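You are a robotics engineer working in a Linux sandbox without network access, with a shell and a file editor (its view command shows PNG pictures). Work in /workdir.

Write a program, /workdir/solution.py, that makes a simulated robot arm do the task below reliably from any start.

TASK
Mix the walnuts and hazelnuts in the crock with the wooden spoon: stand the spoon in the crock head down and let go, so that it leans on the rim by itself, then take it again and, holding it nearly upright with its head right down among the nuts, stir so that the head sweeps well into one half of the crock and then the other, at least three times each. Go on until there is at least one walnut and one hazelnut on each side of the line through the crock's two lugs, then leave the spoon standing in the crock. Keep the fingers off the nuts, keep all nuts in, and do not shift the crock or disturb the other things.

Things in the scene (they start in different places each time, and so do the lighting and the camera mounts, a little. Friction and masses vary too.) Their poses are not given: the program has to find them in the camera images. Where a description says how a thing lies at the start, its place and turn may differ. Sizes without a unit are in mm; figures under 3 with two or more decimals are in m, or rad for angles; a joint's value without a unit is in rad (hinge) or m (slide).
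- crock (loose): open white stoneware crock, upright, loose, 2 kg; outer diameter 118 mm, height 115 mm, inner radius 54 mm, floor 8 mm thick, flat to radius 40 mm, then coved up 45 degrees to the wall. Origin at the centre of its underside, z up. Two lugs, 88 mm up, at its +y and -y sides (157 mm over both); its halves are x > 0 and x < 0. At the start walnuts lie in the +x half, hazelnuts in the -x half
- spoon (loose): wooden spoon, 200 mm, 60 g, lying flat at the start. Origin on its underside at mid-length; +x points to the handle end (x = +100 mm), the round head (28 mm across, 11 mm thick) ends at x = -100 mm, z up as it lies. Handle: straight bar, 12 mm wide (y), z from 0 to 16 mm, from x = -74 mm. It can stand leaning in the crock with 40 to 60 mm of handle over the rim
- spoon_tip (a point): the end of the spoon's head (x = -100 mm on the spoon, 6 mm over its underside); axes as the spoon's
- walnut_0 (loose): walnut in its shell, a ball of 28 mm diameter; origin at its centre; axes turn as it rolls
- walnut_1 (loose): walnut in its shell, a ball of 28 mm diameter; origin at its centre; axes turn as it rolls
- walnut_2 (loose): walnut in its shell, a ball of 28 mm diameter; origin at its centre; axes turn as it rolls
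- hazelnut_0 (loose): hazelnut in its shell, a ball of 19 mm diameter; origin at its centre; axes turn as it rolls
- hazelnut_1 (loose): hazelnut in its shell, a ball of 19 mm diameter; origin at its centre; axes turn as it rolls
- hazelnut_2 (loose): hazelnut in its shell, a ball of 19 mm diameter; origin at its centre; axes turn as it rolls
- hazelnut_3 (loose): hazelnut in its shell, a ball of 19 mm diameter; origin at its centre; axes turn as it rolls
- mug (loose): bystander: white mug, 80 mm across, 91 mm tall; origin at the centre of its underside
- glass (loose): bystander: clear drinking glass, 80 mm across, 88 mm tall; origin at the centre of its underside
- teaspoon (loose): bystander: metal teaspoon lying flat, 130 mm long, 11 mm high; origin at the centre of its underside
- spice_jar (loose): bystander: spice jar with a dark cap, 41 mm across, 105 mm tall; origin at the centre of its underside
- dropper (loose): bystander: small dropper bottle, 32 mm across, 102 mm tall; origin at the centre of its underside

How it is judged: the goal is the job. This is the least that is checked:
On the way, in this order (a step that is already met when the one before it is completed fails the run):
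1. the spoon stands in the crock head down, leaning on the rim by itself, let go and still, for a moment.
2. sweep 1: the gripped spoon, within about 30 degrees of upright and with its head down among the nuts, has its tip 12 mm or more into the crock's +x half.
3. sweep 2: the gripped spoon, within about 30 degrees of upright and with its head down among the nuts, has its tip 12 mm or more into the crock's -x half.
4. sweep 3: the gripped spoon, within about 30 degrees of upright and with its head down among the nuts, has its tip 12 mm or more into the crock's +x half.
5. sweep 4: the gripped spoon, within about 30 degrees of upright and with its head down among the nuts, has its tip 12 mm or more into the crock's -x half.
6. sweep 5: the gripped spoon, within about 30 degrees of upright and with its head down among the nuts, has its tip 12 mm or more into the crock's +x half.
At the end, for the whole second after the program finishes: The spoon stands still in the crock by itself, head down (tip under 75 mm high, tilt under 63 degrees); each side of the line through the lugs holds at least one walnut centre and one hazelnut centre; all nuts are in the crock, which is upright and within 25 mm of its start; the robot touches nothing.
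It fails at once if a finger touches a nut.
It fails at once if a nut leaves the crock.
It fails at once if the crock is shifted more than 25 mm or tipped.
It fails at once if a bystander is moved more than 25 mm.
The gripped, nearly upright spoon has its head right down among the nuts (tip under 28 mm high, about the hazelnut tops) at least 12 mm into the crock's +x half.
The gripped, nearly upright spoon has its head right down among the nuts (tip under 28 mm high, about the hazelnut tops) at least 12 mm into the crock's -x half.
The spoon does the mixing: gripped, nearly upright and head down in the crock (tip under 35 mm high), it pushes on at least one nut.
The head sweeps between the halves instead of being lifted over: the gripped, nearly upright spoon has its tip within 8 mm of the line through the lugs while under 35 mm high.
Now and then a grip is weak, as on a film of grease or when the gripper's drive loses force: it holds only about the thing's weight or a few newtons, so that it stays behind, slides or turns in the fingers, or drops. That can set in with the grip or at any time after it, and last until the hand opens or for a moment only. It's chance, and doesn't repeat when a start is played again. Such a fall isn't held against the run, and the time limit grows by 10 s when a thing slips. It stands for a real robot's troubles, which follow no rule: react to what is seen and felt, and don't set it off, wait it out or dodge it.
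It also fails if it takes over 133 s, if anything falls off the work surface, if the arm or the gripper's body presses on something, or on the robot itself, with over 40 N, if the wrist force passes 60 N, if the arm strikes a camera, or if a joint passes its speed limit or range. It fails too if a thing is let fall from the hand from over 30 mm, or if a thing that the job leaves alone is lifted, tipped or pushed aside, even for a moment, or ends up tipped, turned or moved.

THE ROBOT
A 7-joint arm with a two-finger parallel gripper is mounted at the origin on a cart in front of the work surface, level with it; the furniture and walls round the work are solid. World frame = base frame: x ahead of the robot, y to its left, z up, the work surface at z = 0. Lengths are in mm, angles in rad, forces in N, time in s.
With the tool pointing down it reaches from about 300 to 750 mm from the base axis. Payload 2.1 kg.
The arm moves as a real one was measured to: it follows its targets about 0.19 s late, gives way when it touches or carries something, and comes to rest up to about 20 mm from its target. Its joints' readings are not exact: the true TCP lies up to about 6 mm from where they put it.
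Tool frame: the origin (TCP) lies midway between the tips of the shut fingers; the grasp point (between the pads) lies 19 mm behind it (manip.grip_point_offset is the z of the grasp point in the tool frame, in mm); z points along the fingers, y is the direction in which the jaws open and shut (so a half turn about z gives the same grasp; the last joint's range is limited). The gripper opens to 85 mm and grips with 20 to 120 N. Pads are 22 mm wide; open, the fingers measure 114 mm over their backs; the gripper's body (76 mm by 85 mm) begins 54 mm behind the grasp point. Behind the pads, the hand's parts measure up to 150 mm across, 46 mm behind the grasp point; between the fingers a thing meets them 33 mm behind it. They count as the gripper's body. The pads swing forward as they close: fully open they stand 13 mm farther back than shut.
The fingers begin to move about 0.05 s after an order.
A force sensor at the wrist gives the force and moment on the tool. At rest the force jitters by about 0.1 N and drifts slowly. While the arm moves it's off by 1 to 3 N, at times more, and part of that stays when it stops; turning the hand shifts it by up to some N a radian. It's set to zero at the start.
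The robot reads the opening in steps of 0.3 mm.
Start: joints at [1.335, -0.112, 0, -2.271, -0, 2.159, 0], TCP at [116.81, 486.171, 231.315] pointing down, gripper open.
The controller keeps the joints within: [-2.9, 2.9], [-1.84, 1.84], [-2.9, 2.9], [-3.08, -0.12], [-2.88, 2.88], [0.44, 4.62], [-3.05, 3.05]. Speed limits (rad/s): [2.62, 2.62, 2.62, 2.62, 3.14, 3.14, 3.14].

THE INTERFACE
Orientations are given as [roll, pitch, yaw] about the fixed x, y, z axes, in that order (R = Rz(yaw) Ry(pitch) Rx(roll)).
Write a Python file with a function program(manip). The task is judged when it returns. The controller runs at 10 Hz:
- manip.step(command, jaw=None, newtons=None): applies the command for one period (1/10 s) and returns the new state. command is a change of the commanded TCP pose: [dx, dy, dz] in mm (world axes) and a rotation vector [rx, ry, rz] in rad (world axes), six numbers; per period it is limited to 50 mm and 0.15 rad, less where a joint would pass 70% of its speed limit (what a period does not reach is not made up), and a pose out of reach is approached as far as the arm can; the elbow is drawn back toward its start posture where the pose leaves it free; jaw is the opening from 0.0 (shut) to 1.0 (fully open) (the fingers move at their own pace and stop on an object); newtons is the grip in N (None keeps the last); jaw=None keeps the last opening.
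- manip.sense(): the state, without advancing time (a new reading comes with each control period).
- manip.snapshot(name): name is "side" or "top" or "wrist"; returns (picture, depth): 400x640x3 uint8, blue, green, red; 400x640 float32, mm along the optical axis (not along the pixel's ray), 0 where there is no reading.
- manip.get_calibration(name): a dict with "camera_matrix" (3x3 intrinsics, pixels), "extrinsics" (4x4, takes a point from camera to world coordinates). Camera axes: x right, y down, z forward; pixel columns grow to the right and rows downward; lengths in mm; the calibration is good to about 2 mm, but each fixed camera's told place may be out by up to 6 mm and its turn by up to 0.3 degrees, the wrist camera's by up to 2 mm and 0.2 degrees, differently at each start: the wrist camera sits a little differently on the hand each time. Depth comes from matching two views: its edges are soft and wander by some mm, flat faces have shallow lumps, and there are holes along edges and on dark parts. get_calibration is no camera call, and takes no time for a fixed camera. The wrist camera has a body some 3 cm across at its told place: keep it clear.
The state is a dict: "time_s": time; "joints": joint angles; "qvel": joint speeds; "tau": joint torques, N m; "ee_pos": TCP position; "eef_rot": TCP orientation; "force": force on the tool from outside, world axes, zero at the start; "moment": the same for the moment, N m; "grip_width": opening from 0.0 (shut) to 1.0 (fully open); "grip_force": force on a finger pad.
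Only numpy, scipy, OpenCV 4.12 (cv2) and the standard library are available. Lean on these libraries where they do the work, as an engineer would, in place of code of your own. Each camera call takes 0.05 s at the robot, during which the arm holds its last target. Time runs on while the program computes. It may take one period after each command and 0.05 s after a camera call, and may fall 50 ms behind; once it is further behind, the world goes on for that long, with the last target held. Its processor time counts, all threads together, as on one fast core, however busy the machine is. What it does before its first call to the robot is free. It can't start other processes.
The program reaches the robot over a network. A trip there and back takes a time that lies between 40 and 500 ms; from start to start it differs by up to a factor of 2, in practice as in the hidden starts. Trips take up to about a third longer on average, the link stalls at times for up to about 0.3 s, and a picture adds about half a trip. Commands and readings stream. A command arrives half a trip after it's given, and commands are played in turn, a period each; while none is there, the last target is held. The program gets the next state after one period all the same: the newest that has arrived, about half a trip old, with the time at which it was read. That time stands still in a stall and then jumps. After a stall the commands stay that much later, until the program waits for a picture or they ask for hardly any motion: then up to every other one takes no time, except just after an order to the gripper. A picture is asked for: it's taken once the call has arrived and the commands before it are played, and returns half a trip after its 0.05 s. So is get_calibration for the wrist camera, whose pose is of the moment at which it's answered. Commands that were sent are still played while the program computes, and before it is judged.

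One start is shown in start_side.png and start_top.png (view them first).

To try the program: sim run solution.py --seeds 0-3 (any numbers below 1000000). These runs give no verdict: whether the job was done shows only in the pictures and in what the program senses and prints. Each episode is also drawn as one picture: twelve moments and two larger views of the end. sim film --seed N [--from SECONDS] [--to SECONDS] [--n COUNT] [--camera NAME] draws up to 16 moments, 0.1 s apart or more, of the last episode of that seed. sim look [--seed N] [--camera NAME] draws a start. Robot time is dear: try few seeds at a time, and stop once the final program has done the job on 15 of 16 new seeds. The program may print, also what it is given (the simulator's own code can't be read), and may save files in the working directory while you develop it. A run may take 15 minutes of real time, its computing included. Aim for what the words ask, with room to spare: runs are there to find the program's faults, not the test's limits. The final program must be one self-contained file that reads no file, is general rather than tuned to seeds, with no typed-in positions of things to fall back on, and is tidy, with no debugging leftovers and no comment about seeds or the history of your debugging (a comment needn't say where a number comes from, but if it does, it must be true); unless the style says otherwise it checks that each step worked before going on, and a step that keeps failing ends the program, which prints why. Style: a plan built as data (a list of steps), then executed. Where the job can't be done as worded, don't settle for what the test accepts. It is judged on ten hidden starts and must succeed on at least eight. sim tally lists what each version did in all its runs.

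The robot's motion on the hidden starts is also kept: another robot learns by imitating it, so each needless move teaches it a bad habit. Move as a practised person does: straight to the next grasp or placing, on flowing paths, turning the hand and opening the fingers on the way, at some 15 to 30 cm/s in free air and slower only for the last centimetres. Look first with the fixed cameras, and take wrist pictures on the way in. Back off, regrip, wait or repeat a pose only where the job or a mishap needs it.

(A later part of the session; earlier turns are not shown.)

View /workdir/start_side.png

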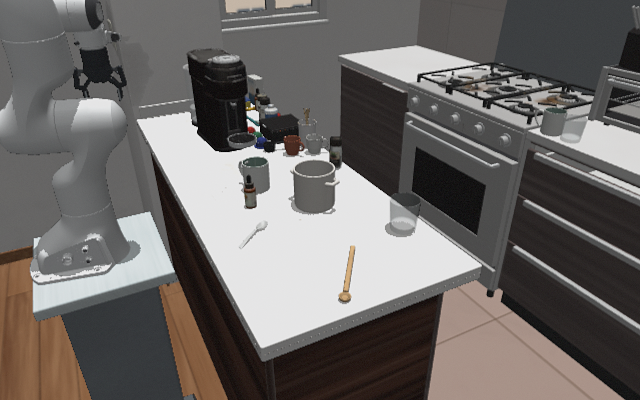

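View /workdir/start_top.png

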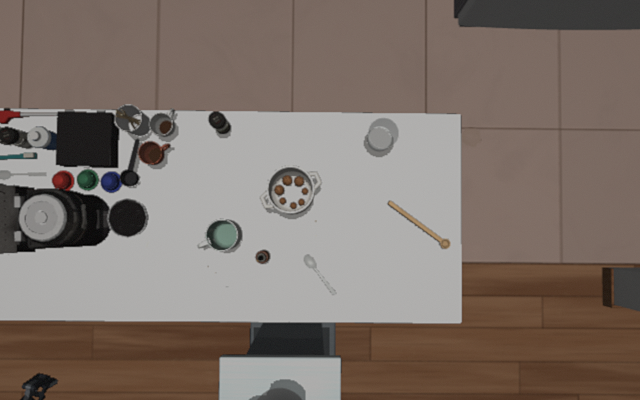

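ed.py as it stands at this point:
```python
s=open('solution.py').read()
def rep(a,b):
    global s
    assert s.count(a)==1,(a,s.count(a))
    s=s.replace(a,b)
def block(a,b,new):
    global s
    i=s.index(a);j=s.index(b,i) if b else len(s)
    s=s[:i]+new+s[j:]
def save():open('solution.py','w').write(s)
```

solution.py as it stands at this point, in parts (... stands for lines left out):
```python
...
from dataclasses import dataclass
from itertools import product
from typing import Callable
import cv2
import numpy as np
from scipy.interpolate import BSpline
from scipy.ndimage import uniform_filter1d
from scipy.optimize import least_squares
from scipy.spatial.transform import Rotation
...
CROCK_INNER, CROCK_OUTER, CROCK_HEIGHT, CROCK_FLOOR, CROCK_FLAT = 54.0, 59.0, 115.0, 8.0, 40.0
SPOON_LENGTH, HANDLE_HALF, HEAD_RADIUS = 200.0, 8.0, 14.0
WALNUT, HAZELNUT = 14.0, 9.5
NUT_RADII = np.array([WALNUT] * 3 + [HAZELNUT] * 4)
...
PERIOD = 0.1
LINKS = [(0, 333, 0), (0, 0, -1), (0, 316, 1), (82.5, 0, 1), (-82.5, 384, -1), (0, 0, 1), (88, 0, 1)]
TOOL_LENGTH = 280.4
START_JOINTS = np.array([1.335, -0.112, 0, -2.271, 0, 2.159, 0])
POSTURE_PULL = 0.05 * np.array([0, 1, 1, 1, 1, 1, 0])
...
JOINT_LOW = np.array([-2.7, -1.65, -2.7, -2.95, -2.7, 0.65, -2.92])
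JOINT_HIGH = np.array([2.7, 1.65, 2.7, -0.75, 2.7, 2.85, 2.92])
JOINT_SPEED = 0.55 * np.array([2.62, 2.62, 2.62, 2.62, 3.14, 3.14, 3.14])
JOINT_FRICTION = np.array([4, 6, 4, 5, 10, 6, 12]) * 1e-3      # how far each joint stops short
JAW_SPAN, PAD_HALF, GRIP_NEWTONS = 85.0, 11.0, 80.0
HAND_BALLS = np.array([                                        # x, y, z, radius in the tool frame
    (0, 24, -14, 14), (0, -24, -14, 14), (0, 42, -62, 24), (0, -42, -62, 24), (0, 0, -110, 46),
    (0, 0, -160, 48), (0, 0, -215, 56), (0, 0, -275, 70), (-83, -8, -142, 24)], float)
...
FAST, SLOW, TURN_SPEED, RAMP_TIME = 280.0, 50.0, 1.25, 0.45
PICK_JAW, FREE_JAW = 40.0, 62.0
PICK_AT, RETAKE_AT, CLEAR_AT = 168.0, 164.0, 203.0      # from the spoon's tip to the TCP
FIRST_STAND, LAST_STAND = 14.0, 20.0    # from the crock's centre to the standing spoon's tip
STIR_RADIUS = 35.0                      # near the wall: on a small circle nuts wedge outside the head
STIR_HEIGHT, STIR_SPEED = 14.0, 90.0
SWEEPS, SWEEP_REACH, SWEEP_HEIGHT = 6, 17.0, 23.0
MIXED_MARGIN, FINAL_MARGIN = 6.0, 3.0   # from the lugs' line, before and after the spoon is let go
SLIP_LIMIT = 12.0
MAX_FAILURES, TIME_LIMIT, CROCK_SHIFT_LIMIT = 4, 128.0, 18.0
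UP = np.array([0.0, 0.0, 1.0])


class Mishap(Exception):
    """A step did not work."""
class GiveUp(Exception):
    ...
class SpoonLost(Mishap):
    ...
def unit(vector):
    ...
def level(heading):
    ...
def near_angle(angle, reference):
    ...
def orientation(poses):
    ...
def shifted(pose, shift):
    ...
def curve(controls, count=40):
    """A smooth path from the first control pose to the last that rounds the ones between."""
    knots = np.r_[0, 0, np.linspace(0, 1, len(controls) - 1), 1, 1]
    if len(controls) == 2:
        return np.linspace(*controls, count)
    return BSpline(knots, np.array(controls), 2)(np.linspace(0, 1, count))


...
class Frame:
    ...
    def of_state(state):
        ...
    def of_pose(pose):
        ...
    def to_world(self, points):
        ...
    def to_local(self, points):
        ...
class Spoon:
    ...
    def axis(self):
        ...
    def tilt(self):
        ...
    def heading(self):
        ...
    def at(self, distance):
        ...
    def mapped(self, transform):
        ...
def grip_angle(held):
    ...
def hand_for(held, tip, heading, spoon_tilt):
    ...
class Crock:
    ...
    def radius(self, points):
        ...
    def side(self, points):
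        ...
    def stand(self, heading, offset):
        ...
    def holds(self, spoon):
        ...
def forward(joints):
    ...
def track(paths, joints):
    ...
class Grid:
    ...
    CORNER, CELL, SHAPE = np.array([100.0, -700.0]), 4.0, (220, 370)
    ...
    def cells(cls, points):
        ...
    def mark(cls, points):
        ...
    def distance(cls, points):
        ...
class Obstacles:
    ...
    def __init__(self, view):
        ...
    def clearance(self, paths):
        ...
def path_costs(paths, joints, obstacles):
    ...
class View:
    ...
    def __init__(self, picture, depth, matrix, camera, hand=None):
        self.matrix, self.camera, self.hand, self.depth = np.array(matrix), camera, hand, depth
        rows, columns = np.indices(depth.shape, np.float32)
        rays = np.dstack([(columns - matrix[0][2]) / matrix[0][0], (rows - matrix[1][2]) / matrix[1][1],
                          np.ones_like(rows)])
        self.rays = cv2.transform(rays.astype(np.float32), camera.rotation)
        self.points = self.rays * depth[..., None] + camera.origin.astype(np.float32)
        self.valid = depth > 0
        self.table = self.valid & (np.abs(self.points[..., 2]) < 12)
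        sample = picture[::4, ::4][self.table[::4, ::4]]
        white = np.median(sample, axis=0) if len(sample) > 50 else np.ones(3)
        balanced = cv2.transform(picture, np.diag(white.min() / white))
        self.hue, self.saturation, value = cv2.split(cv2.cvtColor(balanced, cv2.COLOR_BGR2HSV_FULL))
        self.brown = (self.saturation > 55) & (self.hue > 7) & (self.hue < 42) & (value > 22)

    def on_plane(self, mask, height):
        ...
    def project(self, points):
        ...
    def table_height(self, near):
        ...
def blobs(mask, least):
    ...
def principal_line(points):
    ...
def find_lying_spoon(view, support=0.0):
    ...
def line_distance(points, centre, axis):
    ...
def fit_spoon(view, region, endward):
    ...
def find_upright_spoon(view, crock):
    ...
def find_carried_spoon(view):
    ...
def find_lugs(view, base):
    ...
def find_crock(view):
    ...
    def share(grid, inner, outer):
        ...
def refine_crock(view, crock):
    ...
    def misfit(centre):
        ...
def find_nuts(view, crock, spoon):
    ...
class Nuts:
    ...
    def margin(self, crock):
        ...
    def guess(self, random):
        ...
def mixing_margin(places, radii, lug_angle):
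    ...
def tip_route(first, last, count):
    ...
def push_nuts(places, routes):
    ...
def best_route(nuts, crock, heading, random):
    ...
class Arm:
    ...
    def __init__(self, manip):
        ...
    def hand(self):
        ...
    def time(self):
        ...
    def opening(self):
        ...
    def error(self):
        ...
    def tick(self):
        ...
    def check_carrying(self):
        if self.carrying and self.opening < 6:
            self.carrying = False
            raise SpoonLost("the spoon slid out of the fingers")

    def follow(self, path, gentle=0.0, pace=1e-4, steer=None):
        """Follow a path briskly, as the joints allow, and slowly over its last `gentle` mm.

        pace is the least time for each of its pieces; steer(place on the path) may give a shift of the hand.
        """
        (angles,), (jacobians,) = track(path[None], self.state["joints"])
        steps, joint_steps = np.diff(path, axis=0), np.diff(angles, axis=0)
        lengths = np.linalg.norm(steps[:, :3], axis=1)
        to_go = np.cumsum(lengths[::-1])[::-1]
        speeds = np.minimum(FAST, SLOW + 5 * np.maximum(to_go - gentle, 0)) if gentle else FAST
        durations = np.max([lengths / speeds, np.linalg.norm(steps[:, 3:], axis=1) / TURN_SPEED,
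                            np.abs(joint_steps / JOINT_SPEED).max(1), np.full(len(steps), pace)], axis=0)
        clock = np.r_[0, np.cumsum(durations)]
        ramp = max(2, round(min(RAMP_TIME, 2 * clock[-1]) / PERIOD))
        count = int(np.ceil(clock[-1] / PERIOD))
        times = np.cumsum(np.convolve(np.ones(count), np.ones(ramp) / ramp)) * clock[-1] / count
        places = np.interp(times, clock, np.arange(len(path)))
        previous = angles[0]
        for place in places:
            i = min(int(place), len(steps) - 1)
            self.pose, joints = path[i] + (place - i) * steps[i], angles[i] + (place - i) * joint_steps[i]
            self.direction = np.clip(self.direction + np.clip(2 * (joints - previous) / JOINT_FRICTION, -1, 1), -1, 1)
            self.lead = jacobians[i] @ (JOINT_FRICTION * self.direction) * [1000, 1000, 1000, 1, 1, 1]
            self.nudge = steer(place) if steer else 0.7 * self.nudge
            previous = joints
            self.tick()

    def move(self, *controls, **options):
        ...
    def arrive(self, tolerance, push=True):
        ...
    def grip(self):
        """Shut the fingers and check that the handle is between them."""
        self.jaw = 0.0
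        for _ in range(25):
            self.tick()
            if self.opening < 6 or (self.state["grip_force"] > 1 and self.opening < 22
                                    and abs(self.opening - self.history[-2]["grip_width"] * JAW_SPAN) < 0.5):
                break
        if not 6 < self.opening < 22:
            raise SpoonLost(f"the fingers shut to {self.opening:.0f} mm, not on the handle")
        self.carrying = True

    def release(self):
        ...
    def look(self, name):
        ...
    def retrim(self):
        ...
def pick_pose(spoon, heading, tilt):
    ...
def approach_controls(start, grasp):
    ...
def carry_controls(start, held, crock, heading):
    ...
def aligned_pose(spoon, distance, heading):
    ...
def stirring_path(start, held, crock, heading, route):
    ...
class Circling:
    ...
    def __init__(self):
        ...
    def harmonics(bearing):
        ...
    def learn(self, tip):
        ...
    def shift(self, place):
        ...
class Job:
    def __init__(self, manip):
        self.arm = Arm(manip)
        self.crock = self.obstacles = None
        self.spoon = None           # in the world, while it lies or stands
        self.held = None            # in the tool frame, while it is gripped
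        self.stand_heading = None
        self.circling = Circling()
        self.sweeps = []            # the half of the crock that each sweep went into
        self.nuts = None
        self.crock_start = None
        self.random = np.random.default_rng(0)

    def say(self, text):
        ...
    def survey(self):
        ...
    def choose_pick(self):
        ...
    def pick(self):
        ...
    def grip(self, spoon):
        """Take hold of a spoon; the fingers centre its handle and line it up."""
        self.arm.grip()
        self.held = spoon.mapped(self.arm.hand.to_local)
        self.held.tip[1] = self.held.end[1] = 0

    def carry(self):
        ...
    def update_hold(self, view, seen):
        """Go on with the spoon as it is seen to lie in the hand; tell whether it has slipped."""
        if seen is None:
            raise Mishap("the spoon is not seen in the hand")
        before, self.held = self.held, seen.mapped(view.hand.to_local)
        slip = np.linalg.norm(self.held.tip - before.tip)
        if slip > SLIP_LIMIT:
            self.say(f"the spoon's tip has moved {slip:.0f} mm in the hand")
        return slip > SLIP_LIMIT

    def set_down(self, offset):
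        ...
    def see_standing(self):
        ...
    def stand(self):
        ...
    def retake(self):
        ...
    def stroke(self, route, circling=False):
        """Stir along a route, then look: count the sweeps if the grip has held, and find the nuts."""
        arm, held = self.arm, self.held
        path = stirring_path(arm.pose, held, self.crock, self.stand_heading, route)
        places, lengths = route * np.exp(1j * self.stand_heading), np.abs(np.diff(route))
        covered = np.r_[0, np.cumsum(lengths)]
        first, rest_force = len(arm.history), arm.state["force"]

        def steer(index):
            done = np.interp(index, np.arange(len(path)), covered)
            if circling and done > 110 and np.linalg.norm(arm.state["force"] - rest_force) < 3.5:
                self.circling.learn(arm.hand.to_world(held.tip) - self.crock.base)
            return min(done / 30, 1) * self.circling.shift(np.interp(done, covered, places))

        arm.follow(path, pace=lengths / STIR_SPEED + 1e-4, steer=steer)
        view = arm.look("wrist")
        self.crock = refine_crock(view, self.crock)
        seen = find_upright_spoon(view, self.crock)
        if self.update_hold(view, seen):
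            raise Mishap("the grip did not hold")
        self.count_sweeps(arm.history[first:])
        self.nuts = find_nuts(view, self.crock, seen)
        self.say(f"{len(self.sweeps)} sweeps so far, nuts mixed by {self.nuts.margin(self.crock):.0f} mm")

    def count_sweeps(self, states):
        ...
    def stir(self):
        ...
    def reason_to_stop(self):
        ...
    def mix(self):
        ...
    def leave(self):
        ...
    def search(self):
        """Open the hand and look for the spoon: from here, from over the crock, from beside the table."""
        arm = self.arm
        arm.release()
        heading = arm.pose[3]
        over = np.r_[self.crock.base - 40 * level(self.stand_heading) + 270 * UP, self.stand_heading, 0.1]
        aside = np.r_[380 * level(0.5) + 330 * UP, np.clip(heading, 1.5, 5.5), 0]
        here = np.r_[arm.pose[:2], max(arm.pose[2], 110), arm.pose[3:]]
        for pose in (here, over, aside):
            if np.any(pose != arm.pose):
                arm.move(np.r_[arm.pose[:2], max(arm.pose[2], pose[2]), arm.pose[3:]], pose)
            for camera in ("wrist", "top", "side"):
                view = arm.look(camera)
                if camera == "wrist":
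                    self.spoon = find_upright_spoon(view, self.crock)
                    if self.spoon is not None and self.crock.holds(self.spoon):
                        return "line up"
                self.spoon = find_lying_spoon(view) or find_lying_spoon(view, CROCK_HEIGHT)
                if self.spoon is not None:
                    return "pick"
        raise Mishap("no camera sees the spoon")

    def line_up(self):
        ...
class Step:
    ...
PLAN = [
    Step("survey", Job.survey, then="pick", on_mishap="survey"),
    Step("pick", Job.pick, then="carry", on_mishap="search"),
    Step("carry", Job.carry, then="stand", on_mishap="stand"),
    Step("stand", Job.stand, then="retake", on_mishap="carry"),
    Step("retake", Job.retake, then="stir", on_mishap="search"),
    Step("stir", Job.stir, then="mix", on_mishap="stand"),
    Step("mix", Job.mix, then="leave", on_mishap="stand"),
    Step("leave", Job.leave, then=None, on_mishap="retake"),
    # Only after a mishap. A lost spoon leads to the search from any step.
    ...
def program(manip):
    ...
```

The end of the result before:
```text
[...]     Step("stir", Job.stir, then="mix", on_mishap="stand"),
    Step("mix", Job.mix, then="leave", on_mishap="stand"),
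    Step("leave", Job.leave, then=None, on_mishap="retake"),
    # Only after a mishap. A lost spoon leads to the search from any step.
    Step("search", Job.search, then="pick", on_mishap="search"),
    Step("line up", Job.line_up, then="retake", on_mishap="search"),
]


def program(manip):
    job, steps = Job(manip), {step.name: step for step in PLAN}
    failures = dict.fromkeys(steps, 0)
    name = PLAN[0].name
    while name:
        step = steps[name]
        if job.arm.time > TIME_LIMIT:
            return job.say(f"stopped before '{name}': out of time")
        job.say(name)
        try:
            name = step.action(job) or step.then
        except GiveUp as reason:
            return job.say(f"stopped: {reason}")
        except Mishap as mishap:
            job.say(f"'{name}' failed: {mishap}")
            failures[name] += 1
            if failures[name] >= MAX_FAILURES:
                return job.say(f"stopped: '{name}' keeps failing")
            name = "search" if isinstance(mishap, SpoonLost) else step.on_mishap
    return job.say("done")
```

```bash
cd /workdir; cat > edit10.py <<'E'
from ed import *
rep('SLIP_LIMIT = 12.0','SLIP_LIMIT, WEAK_NEWTONS = 5.0, 20.0\nGRIP_SETTLING = 4.5                     # the tip may shift this much more as the fingers shut')
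rep('''        pace is the least time for each of its pieces; steer(place on the path) may give a shift of the hand.
''','''        pace is the least time for each of its pieces. steer(place on the path) gives a shift of
        the hand, or None to stop there.
''')
rep('''            self.nudge = steer(place) if steer else 0.7 * self.nudge
            previous = joints
''','''            nudge = steer(place) if steer else 0.7 * self.nudge
            if nudge is None:
                return
            self.nudge, previous = nudge, joints
''')
rep('''        def steer(index):
''','''        def steer(index):
            if arm.state["grip_force"] < WEAK_NEWTONS:
                return None
''')
rep('''        if self.update_hold(view, seen):
''','''        if self.update_hold(view, seen) or min(state["grip_force"] for state in arm.history[first:]) < WEAK_NEWTONS:
''')
rep('''        self.held.tip[1] = self.held.end[1] = 0
''','''        self.held.tip[1] = self.held.end[1] = 0
        self.slip_limit = SLIP_LIMIT + GRIP_SETTLING
''')
rep('''        if slip > SLIP_LIMIT:
            self.say(f"the spoon's tip has moved {slip:.0f} mm in the hand")
        return slip > SLIP_LIMIT
''','''        slipped, self.slip_limit = slip > self.slip_limit, SLIP_LIMIT
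        if slipped:
            self.say(f"the spoon's tip has moved {slip:.0f} mm in the hand")
        return slipped
''')
rep('''        self.stand_heading = None
''','''        self.slip_limit = SLIP_LIMIT
        self.stand_heading = None
''')
rep('self.state["grip_force"] > 1 and self.opening < 22','self.state["grip_force"] > 0.5 and self.opening < 22')
rep('''        self.hue, self.saturation, value = cv2''','''        hue, saturation, value = cv2''')
rep('(self.saturation > 55) & (self.hue > 7) & (self.hue < 42)','(saturation > 55) & (hue > 7) & (hue < 42)')
rep('''    knots = np.r_[0, 0, np.linspace(0, 1, len(controls) - 1), 1, 1]
    if len(controls) == 2:
        return np.linspace(*controls, count)
''','''    if len(controls) == 2:
        return np.linspace(*controls, count)
    knots = np.r_[0, 0, np.linspace(0, 1, len(controls) - 1), 1, 1]
''')
rep('''from here, from over the crock, from beside the table."""''','''from here, from over the crock, then with the arm aside."""''')
save()
E
python3 edit10.py; sed -n 364,480p solution.py; sed -n '/^class Arm/,/^def stirring_path/p' solution.py; awk 'length>120' solution.py
```

```bash
cd /workdir; sim run solution.py --seeds 200-203 | tee -a final.log
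```

```text
    axis = axis * np.sign(endward(centre) @ axis)
    facing = view.camera.origin - centre
    centre = centre - HANDLE_HALF * unit(facing - (facing @ axis) * axis)
    seen = view.points[mask & view.valid].astype(float)
    seen = seen[line_distance(seen, centre, axis) < HEAD_RADIUS + 3]
    end = centre + axis * np.percentile((seen - centre) @ axis, 99.7)
    return Spoon(end - SPOON_LENGTH * axis, end)


def find_upright_spoon(view, crock):
    region = (crock.radius(view.points) < 150) & (view.points[..., 2] > crock.base[2] + 50)
    return fit_spoon(view, region, lambda _: UP)


def find_carried_spoon(view):
    local = view.hand.to_local(view.points)
    region = (np.abs(local[..., 1]) < 25) & (np.linalg.norm(local, axis=-1) < SPOON_LENGTH) & (view.points[..., 2] > 60)
    return fit_spoon(view, region, lambda middle: view.hand.origin - middle)


def find_lugs(view, base):
    """The direction of the line through the lugs, and the number of points that show it."""
    offsets = view.points[view.valid & ~view.brown] - base
    radius = np.linalg.norm(offsets[:, :2], axis=1)
    offsets = offsets[(radius > 67) & (radius < 84) & (offsets[:, 2] > 55) & (offsets[:, 2] < 104)]
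    if len(offsets) < 10:
        return 0.0, 0
    angles = np.arctan2(offsets[:, 1], offsets[:, 0])
    angle = np.angle(np.exp(2j * angles).sum()) / 2
    turn = near_angle(2 * (angles - angle), 0) / 2
    turn = turn[np.abs(turn) < 0.5]
    return (angle + np.percentile(turn, [4, 96]).mean(), len(turn)) if len(turn) else (angle, 0)


def find_crock(view):
    """The crock seen from above: a high ring of its size with brown things low inside."""
    height = view.points[..., 2]
    high = Grid.mark(view.points[view.valid & (height > 55) & (height < 135)]).astype(np.float32)
    brown = Grid.mark(view.points[view.valid & view.brown & (height > 0) & (height < 55)]).astype(np.float32)
    radius = np.hypot(*np.mgrid[-20:21, -20:21]) * Grid.CELL

    def share(grid, inner, outer):
        ring = ((radius >= inner) & (radius <= outer)).astype(np.float32)
        return cv2.filter2D(grid, -1, ring / ring.sum())

    score = (share(high, 50, 61) - share(high, 0, 38) - share(high, 68, 80)) * (share(brown, 0, 48) > 0.1)
    if score.max() < 0.15:
        return None
    base = np.r_[Grid.CORNER + Grid.CELL * np.array(np.unravel_index(score.argmax(), score.shape)), 0]
    return Crock(base, find_lugs(view, base)[0])


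def refine_crock(view, crock):
    """Fit the crock's wall, inside and outside, in a wrist picture; keep what the picture does not show."""
    height = view.points[..., 2]
    wall = view.valid & ~view.brown & (height > 35) & (height < 108) & (np.abs(crock.radius(view.points) - 56) < 18)
    points, rays = view.points[wall][::5, :2].astype(float), view.rays[wall][::5, :2]
    if len(points) < 150:
        return crock

    def misfit(centre):
        inside = np.sum((points - centre) * rays, axis=1) > 0
        return np.linalg.norm(points - centre, axis=1) - np.where(inside, CROCK_INNER, CROCK_OUTER)

    centre = crock.base[:2]
    for scale in (5.0, 1.0):
        centre = least_squares(misfit, centre, loss="cauchy", f_scale=scale).x
    if np.median(np.abs(misfit(centre))) > 3:
        return crock
    base = np.r_[centre, view.table_height(centre)]
    angle, evidence = find_lugs(view, base)
    if evidence > 0.6 * crock.lug_evidence + 50:
        return Crock(base, near_angle(2 * angle, 2 * crock.lug_angle) / 2, max(evidence, crock.lug_evidence))
    return Crock(base, crock.lug_angle, crock.lug_evidence)


def find_nuts(view, crock, spoon):
    """Try balls all over the crock's floor against the picture's colour and depth."""
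    spots = np.mgrid[-45:46:1.5, -45:46:1.5].reshape(2, -1).T
    toward = unit(view.camera.origin - crock.base)
    across = unit(np.cross(toward, [1, 0, 0]))
    reach, angle = 0.88 * np.sqrt((np.arange(40)[:, None] + 0.5) / 40), 2.4 * np.arange(40)[:, None]
    cap = reach * (np.cos(angle) * across + np.sin(angle) * np.cross(toward, across)) + np.sqrt(1 - reach ** 2) * toward
    trials, nuts = [], Nuts([], {})
    for radius in (WALNUT, HAZELNUT):
        places = spots[np.linalg.norm(spots, axis=1) <= CROCK_INNER - radius + 1]
        on_cove = np.linalg.norm(places, axis=1) - CROCK_FLAT + radius * np.sqrt(2)
        centres = crock.base + np.c_[places, CROCK_FLOOR + np.maximum(radius, on_cove)]
        surface = centres[:, None] + radius * cap
        pixels = np.clip(np.round(view.project(surface)).astype(int), 0, np.array(view.depth.shape[::-1]) - 1)
        pixels = pixels[..., 1], pixels[..., 0]
        seen, valid = view.points[pixels], view.valid[pixels]
        nearer = (seen - surface) @ toward
        in_sight = valid & (nearer < 12) & (line_distance(seen, spoon.tip, spoon.axis) > HANDLE_HALF + 2)
        hit = in_sight & view.brown[pixels] & (np.abs(nearer) < 4.5)
        misses = (in_sight & ~hit).mean(1)
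        scores = hit.mean(1) - 2 * misses - 0.03 * (np.abs(nearer) * hit).mean(1)
        places = places @ [1, 1j]
        trials += [(scores[i], radius, places[i]) for i in np.flatnonzero(scores > 0.3)]
        nuts.unrefuted[radius] = places[misses <= max(0.15, np.percentile(misses, 10))]
    for _, radius, place in sorted(trials, key=lambda trial: -trial[0]):
        if all(abs(place - other) > radius + size - 4 for size, other in nuts.seen):
            nuts.seen.append((radius, place))
    return nuts


# ---------------------------------------------------------------- mixing
# Places on the crock's floor are complex numbers, counted from its centre.

@dataclass
class Nuts:
    seen: list          # (radius, place) of each nut that is told for sure
    unrefuted: dict     # for each radius, the places where the picture allows such a nut

    def margin(self, crock):
        radii, places = np.array(self.seen, complex).reshape(-1, 2).T
        return mixing_margin(places, radii.real, crock.lug_angle)
class Arm:
    """Streams smooth paths, leading each joint by its friction and trimming the offset left at rest."""

    def __init__(self, manip):
        self.manip = manip
        self.state = manip.sense()
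        self.history = [self.state]
        hand = Frame.of_state(self.state)
        self.pose = np.r_[hand.origin, self.state["eef_rot"][2] + np.pi, 0]
        self.sent = hand.origin, orientation(self.pose)
        self.trim, self.wanted_trim, self.lead = np.zeros(6), np.zeros(6), np.zeros(6)
        self.direction, self.nudge = np.zeros(7), np.zeros(3)
        self.jaw, self.carrying = JAW_SPAN, False
        calibration = manip.get_calibration("wrist")
        camera = np.array(calibration["extrinsics"])
        self.wrist_matrix = calibration["camera_matrix"]
        self.mount = Frame(hand.to_local(camera[:3, 3]), hand.rotation.T @ camera[:3, :3])

    @property
    def hand(self):
        return Frame.of_state(self.state)

    @property
    def time(self):
        return self.state["time_s"]

    @property
    def opening(self):
        return self.state["grip_width"] * JAW_SPAN

    def error(self):
        turn = orientation(self.pose) * Rotation.from_euler("xyz", self.state["eef_rot"]).inv()
        return np.r_[self.pose[:3] - self.state["ee_pos"], turn.as_rotvec()]

    def tick(self):
        """Command the present pose for one period."""
        self.trim += 0.35 * (self.wanted_trim - self.trim)
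        offset = self.trim + self.lead
        position = self.pose[:3] + offset[:3] + self.nudge
        rotation = Rotation.from_rotvec(offset[3:]) * orientation(self.pose)
        command = np.r_[position - self.sent[0], (rotation * self.sent[1].inv()).as_rotvec()]
        self.sent = position, rotation
        self.state = self.manip.step(command, self.jaw / JAW_SPAN, GRIP_NEWTONS)
        self.history.append(self.state)
        self.check_carrying()

    def check_carrying(self):
        if self.carrying and self.opening < 6:
            self.carrying = False
            raise SpoonLost("the spoon slid out of the fingers")

    def follow(self, path, gentle=0.0, pace=1e-4, steer=None):
        """Follow a path briskly, as the joints allow, and slowly over its last `gentle` mm.

        pace is the least time for each of its pieces. steer(place on the path) gives a shift of
        the hand, or None to stop there.
        """
        (angles,), (jacobians,) = track(path[None], self.state["joints"])
        steps, joint_steps = np.diff(path, axis=0), np.diff(angles, axis=0)
        lengths = np.linalg.norm(steps[:, :3], axis=1)
        to_go = np.cumsum(lengths[::-1])[::-1]
        speeds = np.minimum(FAST, SLOW + 5 * np.maximum(to_go - gentle, 0)) if gentle else FAST
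        durations = np.max([lengths / speeds, np.linalg.norm(steps[:, 3:], axis=1) / TURN_SPEED,
                            np.abs(joint_steps / JOINT_SPEED).max(1), np.full(len(steps), pace)], axis=0)
        clock = np.r_[0, np.cumsum(durations)]
        ramp = max(2, round(min(RAMP_TIME, 2 * clock[-1]) / PERIOD))
        count = int(np.ceil(clock[-1] / PERIOD))
        times = np.cumsum(np.convolve(np.ones(count), np.ones(ramp) / ramp)) * clock[-1] / count
        places = np.interp(times, clock, np.arange(len(path)))
        previous = angles[0]
        for place in places:
            i = min(int(place), len(steps) - 1)
            self.pose, joints = path[i] + (place - i) * steps[i], angles[i] + (place - i) * joint_steps[i]
            self.direction = np.clip(self.direction + np.clip(2 * (joints - previous) / JOINT_FRICTION, -1, 1), -1, 1)
            self.lead = jacobians[i] @ (JOINT_FRICTION * self.direction) * [1000, 1000, 1000, 1, 1, 1]
            nudge = steer(place) if steer else 0.7 * self.nudge
            if nudge is None:
                return
            self.nudge, previous = nudge, joints
            self.tick()

    def move(self, *controls, **options):
        self.follow(curve([self.pose, *controls]), **options)

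    def arrive(self, tolerance, push=True):
        """Hold until the hand is within a tolerance (x, y, z) of its pose, pushing on if it stops short."""
        wait = 5
        for _ in range(25):
            if np.all(np.abs(self.error()[:3]) < tolerance):
                return True
            old, new = self.history[-3], self.history[-1]
            if wait <= 0 and np.linalg.norm(new["ee_pos"] - old["ee_pos"]) < 9 * (new["time_s"] - old["time_s"]):
                if not push:
                    break
                self.wanted_trim = self.trim + np.clip(self.error(), -8, 8)
                wait = 9
            wait -= 1
            self.tick()
        return False

    def grip(self):
        """Shut the fingers and check that the handle is between them."""
        self.jaw = 0.0
        for _ in range(25):
            self.tick()
            if self.opening < 6 or (self.state["grip_force"] > 0.5 and self.opening < 22
                                    and abs(self.opening - self.history[-2]["grip_width"] * JAW_SPAN) < 0.5):
                break
        if not 6 < self.opening < 22:
            raise SpoonLost(f"the fingers shut to {self.opening:.0f} mm, not on the handle")
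        self.carrying = True

    def release(self):
        """Open the fingers; later commands are played once they are off the handle."""
        self.jaw, self.carrying = FREE_JAW, False
        for _ in range(4):
            self.tick()

    def look(self, name):
        if name != "wrist":
            calibration = self.manip.get_calibration(name)
            camera = np.array(calibration["extrinsics"])
            return View(*self.manip.snapshot(name), calibration["camera_matrix"], Frame(camera[:3, 3], camera[:3, :3]))
        for _ in range(4):      # the arm lags its commands: let it come to rest
            self.tick()
        picture, depth = self.manip.snapshot(name)
        self.state = self.manip.sense()
        self.check_carrying()
        hand = self.hand
        camera = Frame(hand.to_world(self.mount.origin), hand.rotation @ self.mount.rotation)
        return View(picture, depth, self.wrist_matrix, camera, hand)

    def retrim(self):
        """Take up the offset of the resting, free hand, less the small part that is friction."""
        error, most = self.error(), np.array([2, 2, 2, 0.005, 0.005, 0.005])
        self.wanted_trim = self.trim + error - np.clip(0.3 * error, -most, most)


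# ---------------------------------------------------------------- the paths of the job

def pick_pose(spoon, heading, tilt):
    """Fingers round a level handle, the pads' lowest corner just over what it lies on."""
    return np.r_[spoon.at(PICK_AT) + (0.5 - HANDLE_HALF + PAD_HALF * np.sin(tilt)) * UP, heading, tilt]


def approach_controls(start, grasp):
    """Round the base and down to a pose over the grasp from which the camera sees the whole spoon."""
    above = shifted(grasp, 105 * UP + (45 - 90 * np.sin(grasp[4])) * level(grasp[3]))
    bearings = [np.arctan2(pose[1], pose[0]) for pose in (start, above)]
    height = max(start[2], above[2] + min(130, 0.6 * np.linalg.norm((above - start)[:2])))
    controls = [start]
    for share in (0.3, 0.7) if abs(bearings[1] - bearings[0]) > 0.8 else (0.5,):
        via = start + (above - start) * (share + 0.1)
        radius = np.interp(share, [0, 1], [np.hypot(*start[:2]), np.hypot(*above[:2])])
        via[:3] = radius * level(np.interp(share, [0, 1], bearings)) + height * UP
        via[4] = start[4] + (above[4] - start[4]) * share ** 2
        controls.append(via)
    return controls + [above]


def carry_controls(start, held, crock, heading):
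    """Up, and over to where the spoon slants head down above its place in the crock."""
    tip, tilt = crock.stand(heading, FIRST_STAND)
    above = hand_for(held, np.r_[tip[:2], crock.base[2] + CROCK_HEIGHT + 38], heading, tilt)
    lifted = shifted(start, 110 * UP)
    high = start + (above - start) * [0.1, 0.1, 0, 0.25, 0.35]
    high[2] = above[2] + 25
    over = start + (above - start) * 0.8
    over[2] = above[2] + 15
    return [start, lifted, high, over, above]


def aligned_pose(spoon, distance, heading):
    """The hand in line with a leaning spoon."""
    return np.r_[spoon.at(distance), heading, np.arctan2(-spoon.axis @ level(heading), spoon.axis[2])]


def stirring_path(start, held, crock, heading, route):
            arm.move(*[hand_for(self.held, centre, turned, 0) for turned in np.linspace(heading, self.stand_heading, 6)])
        self.arm.move(shifted(pose, 25 * self.spoon.axis), np.r_[pose[:3] + 70 * UP - 10 * level(pose[3]), pose[3], 0.2])
        self.say(f"the spoon stands in the crock; each side has both kinds of nut {margin:.0f} mm or more from the line; "
```

```text
seed 200: ran (43.68 s, 1.09 s of it while the program computed)
  peaks (forces smoothed over 0.04 s; joint_speed as a share of its limit): {'wrist_N': 5.89, 'joint_speed': 0.54}
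  printed:
    [  0.0 s] survey
    [  0.0 s] pick
    [  8.4 s] carry
    [ 12.4 s] stand
    [ 17.4 s] retake
    [ 20.7 s] stir
    [ 29.4 s] 6 sweeps so far, nuts mixed by 0 mm
    [ 29.4 s] mix
    [ 32.7 s] 8 sweeps so far, nuts mixed by 0 mm
    [ 35.3 s] 9 sweeps so far, nuts mixed by 0 mm
    [ 38.2 s] 9 sweeps so far, nuts mixed by 29 mm
    [ 38.2 s] leave
    [ 42.2 s] the spoon stands in the crock; each side has both kinds of nut 26 mm or more from the line; the crock is within 1 mm of where it was
    [ 42.2 s] done
seed 201: ran (34.83 s, 0.72 s of it while the program computed)
  peaks (forces smoothed over 0.04 s; joint_speed as a share of its limit): {'wrist_N': 3.62, 'joint_speed': 0.44}
  printed:
    [  0.0 s] survey
    [  0.0 s] pick
    [  9.3 s] carry
    [ 12.7 s] the spoon's tip has moved 15 mm in the hand
    [ 12.7 s] stand
    [ 17.0 s] retake
    [ 18.9 s] stir
    [ 27.4 s] 7 sweeps so far, nuts mixed by 1 mm
    [ 27.4 s] mix
    [ 29.8 s] 7 sweeps so far, nuts mixed by 12 mm
    [ 29.8 s] leave
    [ 33.3 s] the spoon stands in the crock; each side has both kinds of nut 17 mm or more from the line; the crock is within 0 mm of where it was
    [ 33.3 s] done
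seed 202: ran (42.06 s, 1.18 s of it while the program computed)
  peaks (forces smoothed over 0.04 s; joint_speed as a share of its limit): {'wrist_N': 4.88, 'joint_speed': 0.48}
  printed:
    [  0.0 s] survey
    [  0.0 s] pick
    [  8.4 s] carry
    [ 11.6 s] stand
    [ 16.2 s] retake
    [ 18.5 s] stir
    [ 19.7 s] 'stir' failed: the grip did not hold
    [ 19.7 s] stand
    [ 22.9 s] retake
    [ 25.2 s] stir
    [ 33.9 s] 6 sweeps so far, nuts mixed by 0 mm
    [ 33.9 s] mix
    [ 36.8 s] 6 sweeps so far, nuts mixed by 24 mm
    [ 36.8 s] leave
    [ 40.5 s] the spoon stands in the crock; each side has both kinds of nut 18 mm or more from the line; the crock is within 7 mm of where it was
    [ 40.5 s] done
seed 203: ran (44.41 s, 0.97 s of it while the program computed)
  peaks (forces smoothed over 0.04 s; joint_speed as a share of its limit): {'wrist_N': 5.8, 'joint_speed': 0.49}
  printed:
    [  0.0 s] survey
    [  0.0 s] pick
    [  8.4 s] carry
    [ 11.6 s] stand
    [ 15.8 s] retake
    [ 19.3 s] stir
    [ 28.1 s] 6 sweeps so far, nuts mixed by 10 mm
    [ 28.1 s] mix
    [ 28.1 s] leave
    [ 31.5 s] 'leave' failed: the nuts are no longer seen to be mixed
    [ 31.5 s] retake
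    [ 34.0 s] stir
    [ 34.0 s] mix
    [ 36.2 s] 7 sweeps so far, nuts mixed by 0 mm
    [ 38.9 s] 7 sweeps so far, nuts mixed by 15 mm
    [ 38.9 s] leave
    [ 42.9 s] the spoon stands in the crock; each side has both kinds of nut 15 mm or more from the line; the crock is within 7 mm of where it was
    [ 42.9 s] done
seed 200 drawn, picture: /workdir/pics/film_29_200.png
seed 201 drawn, picture: /workdir/pics/film_29_201.png
seed 202 drawn, picture: /workdir/pics/film_29_202.png
seed 203 drawn, picture: /workdir/pics/film_29_203.png
4 run
```

```bash
cd /workdir; cat > ends.py <<'E'
import cv2,sys,glob,numpy as np,os
ims=[]
for s in sys.argv[1:]:
    f=max(glob.glob(f'pics/film_*_{s}.png'),key=os.path.getmtime);im=cv2.imread(f);e=im[675:].copy();cv2.putText(e,s,(5,60),0,1,(0,0,255),2);ims.append(cv2.resize(e,None,fx=.8,fy=.8,interpolation=cv2.INTER_AREA))
while len(ims)%2:ims.append(ims[0]*0)
cv2.imwrite('m.png',np.vstack([np.hstack(ims[i:i+2]) for i in range(0,len(ims),2)]))
E
python3 ends.py 200 201 202 203; sim film --seed 203 --from 27.5 --to 32 --n 12 --camera wrist
```

View /workdir/m.png

View /workdir/pics/part_4_203.png

```text
picture: /workdir/pics/part_4_203.png
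```

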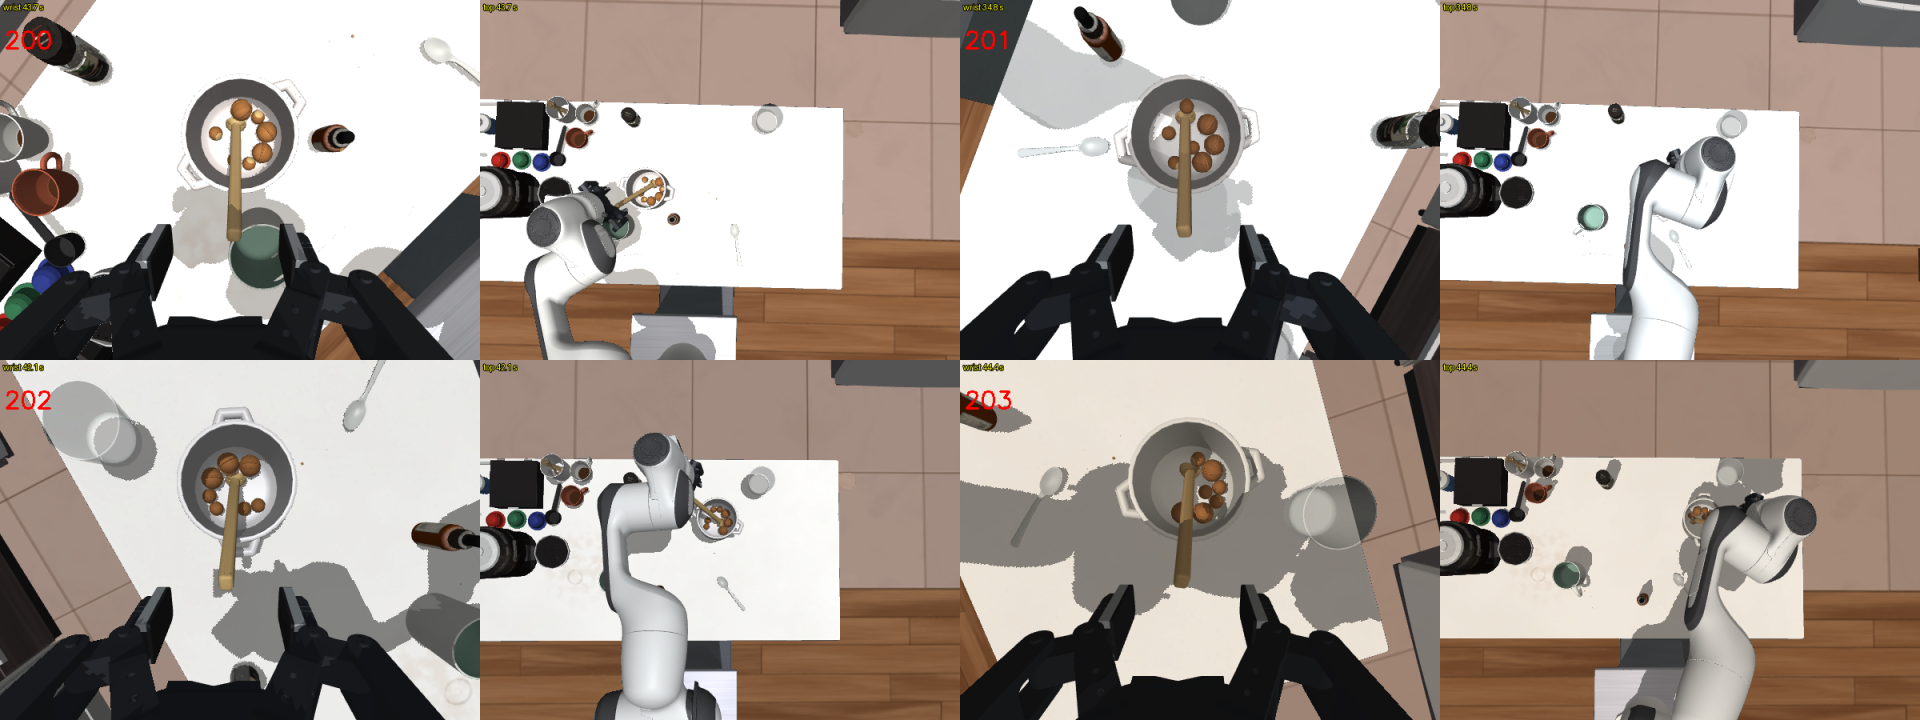

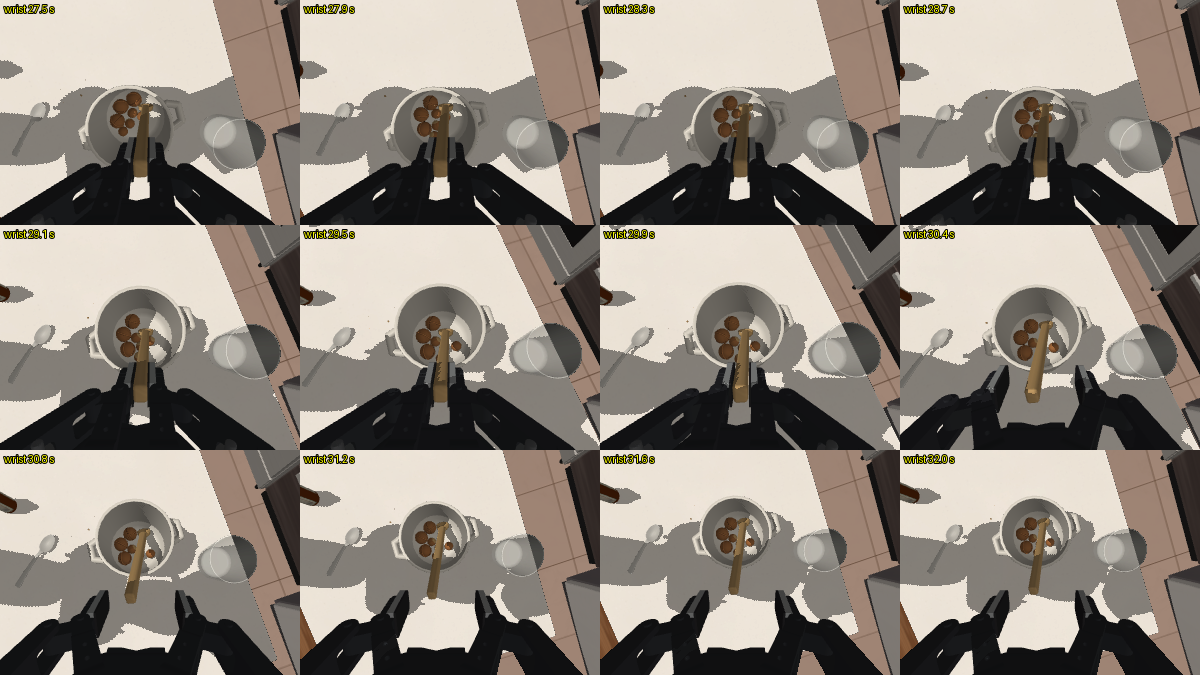

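```bash
cd /workdir; sim run solution.py --seeds 204-209 | tee -a final.log | grep -vE "\] (survey|pick|carry|stand|retake|stir|mix|leave)$"; python3 ends.py 204 205 206 207 208 209
```

View /workdir/m.png

```text
seed 204: ran (43.2 s, 1.09 s of it while the program computed)
  peaks (forces smoothed over 0.04 s; joint_speed as a share of its limit): {'wrist_N': 6.24, 'joint_speed': 0.53}
  printed:
    [ 27.4 s] 6 sweeps so far, nuts mixed by 0 mm
    [ 29.9 s] 7 sweeps so far, nuts mixed by 11 mm
    [ 33.0 s] 'leave' failed: the nuts are no longer seen to be mixed
    [ 38.6 s] 7 sweeps so far, nuts mixed by 26 mm
    [ 41.7 s] the spoon stands in the crock; each side has both kinds of nut 10 mm or more from the line; the crock is within 6 mm of where it was
    [ 41.7 s] done
seed 205: ran (38.62 s, 1.02 s of it while the program computed)
  peaks (forces smoothed over 0.04 s; joint_speed as a share of its limit): {'wrist_N': 5.31, 'joint_speed': 0.51}
  printed:
    [ 26.8 s] 4 sweeps so far, nuts mixed by 9 mm
    [ 30.6 s] 6 sweeps so far, nuts mixed by 0 mm
    [ 33.8 s] 6 sweeps so far, nuts mixed by 18 mm
    [ 37.1 s] the spoon stands in the crock; each side has both kinds of nut 15 mm or more from the line; the crock is within 5 mm of where it was
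    [ 37.1 s] done
seed 206: ran (35.49 s, 1.01 s of it while the program computed)
  peaks (forces smoothed over 0.04 s; joint_speed as a share of its limit): {'wrist_N': 4.67, 'joint_speed': 0.51}
  printed:
    [ 27.6 s] 6 sweeps so far, nuts mixed by 0 mm
    [ 30.6 s] 7 sweeps so far, nuts mixed by 10 mm
    [ 34.0 s] the spoon stands in the crock; each side has both kinds of nut 14 mm or more from the line; the crock is within 7 mm of where it was
    [ 34.0 s] done
seed 207: ran (50.8 s, 1.02 s of it while the program computed)
  peaks (forces smoothed over 0.04 s; joint_speed as a share of its limit): {'wrist_N': 6.69, 'joint_speed': 0.43}
  printed:
    [ 26.8 s] 6 sweeps so far, nuts mixed by 0 mm
    [ 29.6 s] 6 sweeps so far, nuts mixed by 14 mm
    [ 33.5 s] 'leave' failed: the nuts are no longer seen to be mixed
    [ 39.8 s] 6 sweeps so far, nuts mixed by 0 mm
    [ 42.9 s] 6 sweeps so far, nuts mixed by 2 mm
    [ 45.7 s] 6 sweeps so far, nuts mixed by 23 mm
    [ 49.2 s] the spoon stands in the crock; each side has both kinds of nut 27 mm or more from the line; the crock is within 5 mm of where it was
    [ 49.2 s] done
seed 208: ran (36.62 s, 0.57 s of it while the program computed)
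  peaks (forces smoothed over 0.04 s; joint_speed as a share of its limit): {'wrist_N': 4.61, 'joint_speed': 0.5}
  printed:
    [ 28.1 s] 6 sweeps so far, nuts mixed by 0 mm
    [ 31.0 s] 6 sweeps so far, nuts mixed by 14 mm
    [ 35.0 s] the spoon stands in the crock; each side has both kinds of nut 25 mm or more from the line; the crock is within 5 mm of where it was
    [ 35.0 s] done
seed 209: ran (57.93 s, 1.3 s of it while the program computed)
  peaks (forces smoothed over 0.04 s; joint_speed as a share of its limit): {'wrist_N': 5.29, 'joint_speed': 0.46}
  printed:
    [ 12.6 s] the spoon's tip has moved 16 mm in the hand
    [ 28.2 s] 6 sweeps so far, nuts mixed by 0 mm
    [ 31.4 s] 7 sweeps so far, nuts mixed by 0 mm
    [ 34.4 s] 8 sweeps so far, nuts mixed by 9 mm
    [ 37.8 s] 'leave' failed: the nuts are no longer seen to be mixed
    [ 43.9 s] 8 sweeps so far, nuts mixed by 0 mm
    [ 45.6 s] 8 sweeps so far, nuts mixed by 0 mm
    [ 47.3 s] 8 sweeps so far, nuts mixed by 0 mm
    [ 50.2 s] 8 sweeps so far, nuts mixed by 0 mm
    [ 52.9 s] 8 sweeps so far, nuts mixed by 8 mm
    [ 56.4 s] the spoon stands in the crock; each side has both kinds of nut 21 mm or more from the line; the crock is within 5 mm of where it was
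    [ 56.4 s] done
seed 204 drawn, picture: /workdir/pics/film_35_204.png
seed 205 drawn, picture: /workdir/pics/film_35_205.png
seed 206 drawn, picture: /workdir/pics/film_35_206.png
seed 207 drawn, picture: /workdir/pics/film_35_207.png
seed 208 drawn, picture: /workdir/pics/film_35_208.png
seed 209 drawn, picture: /workdir/pics/film_35_209.png
6 run
```

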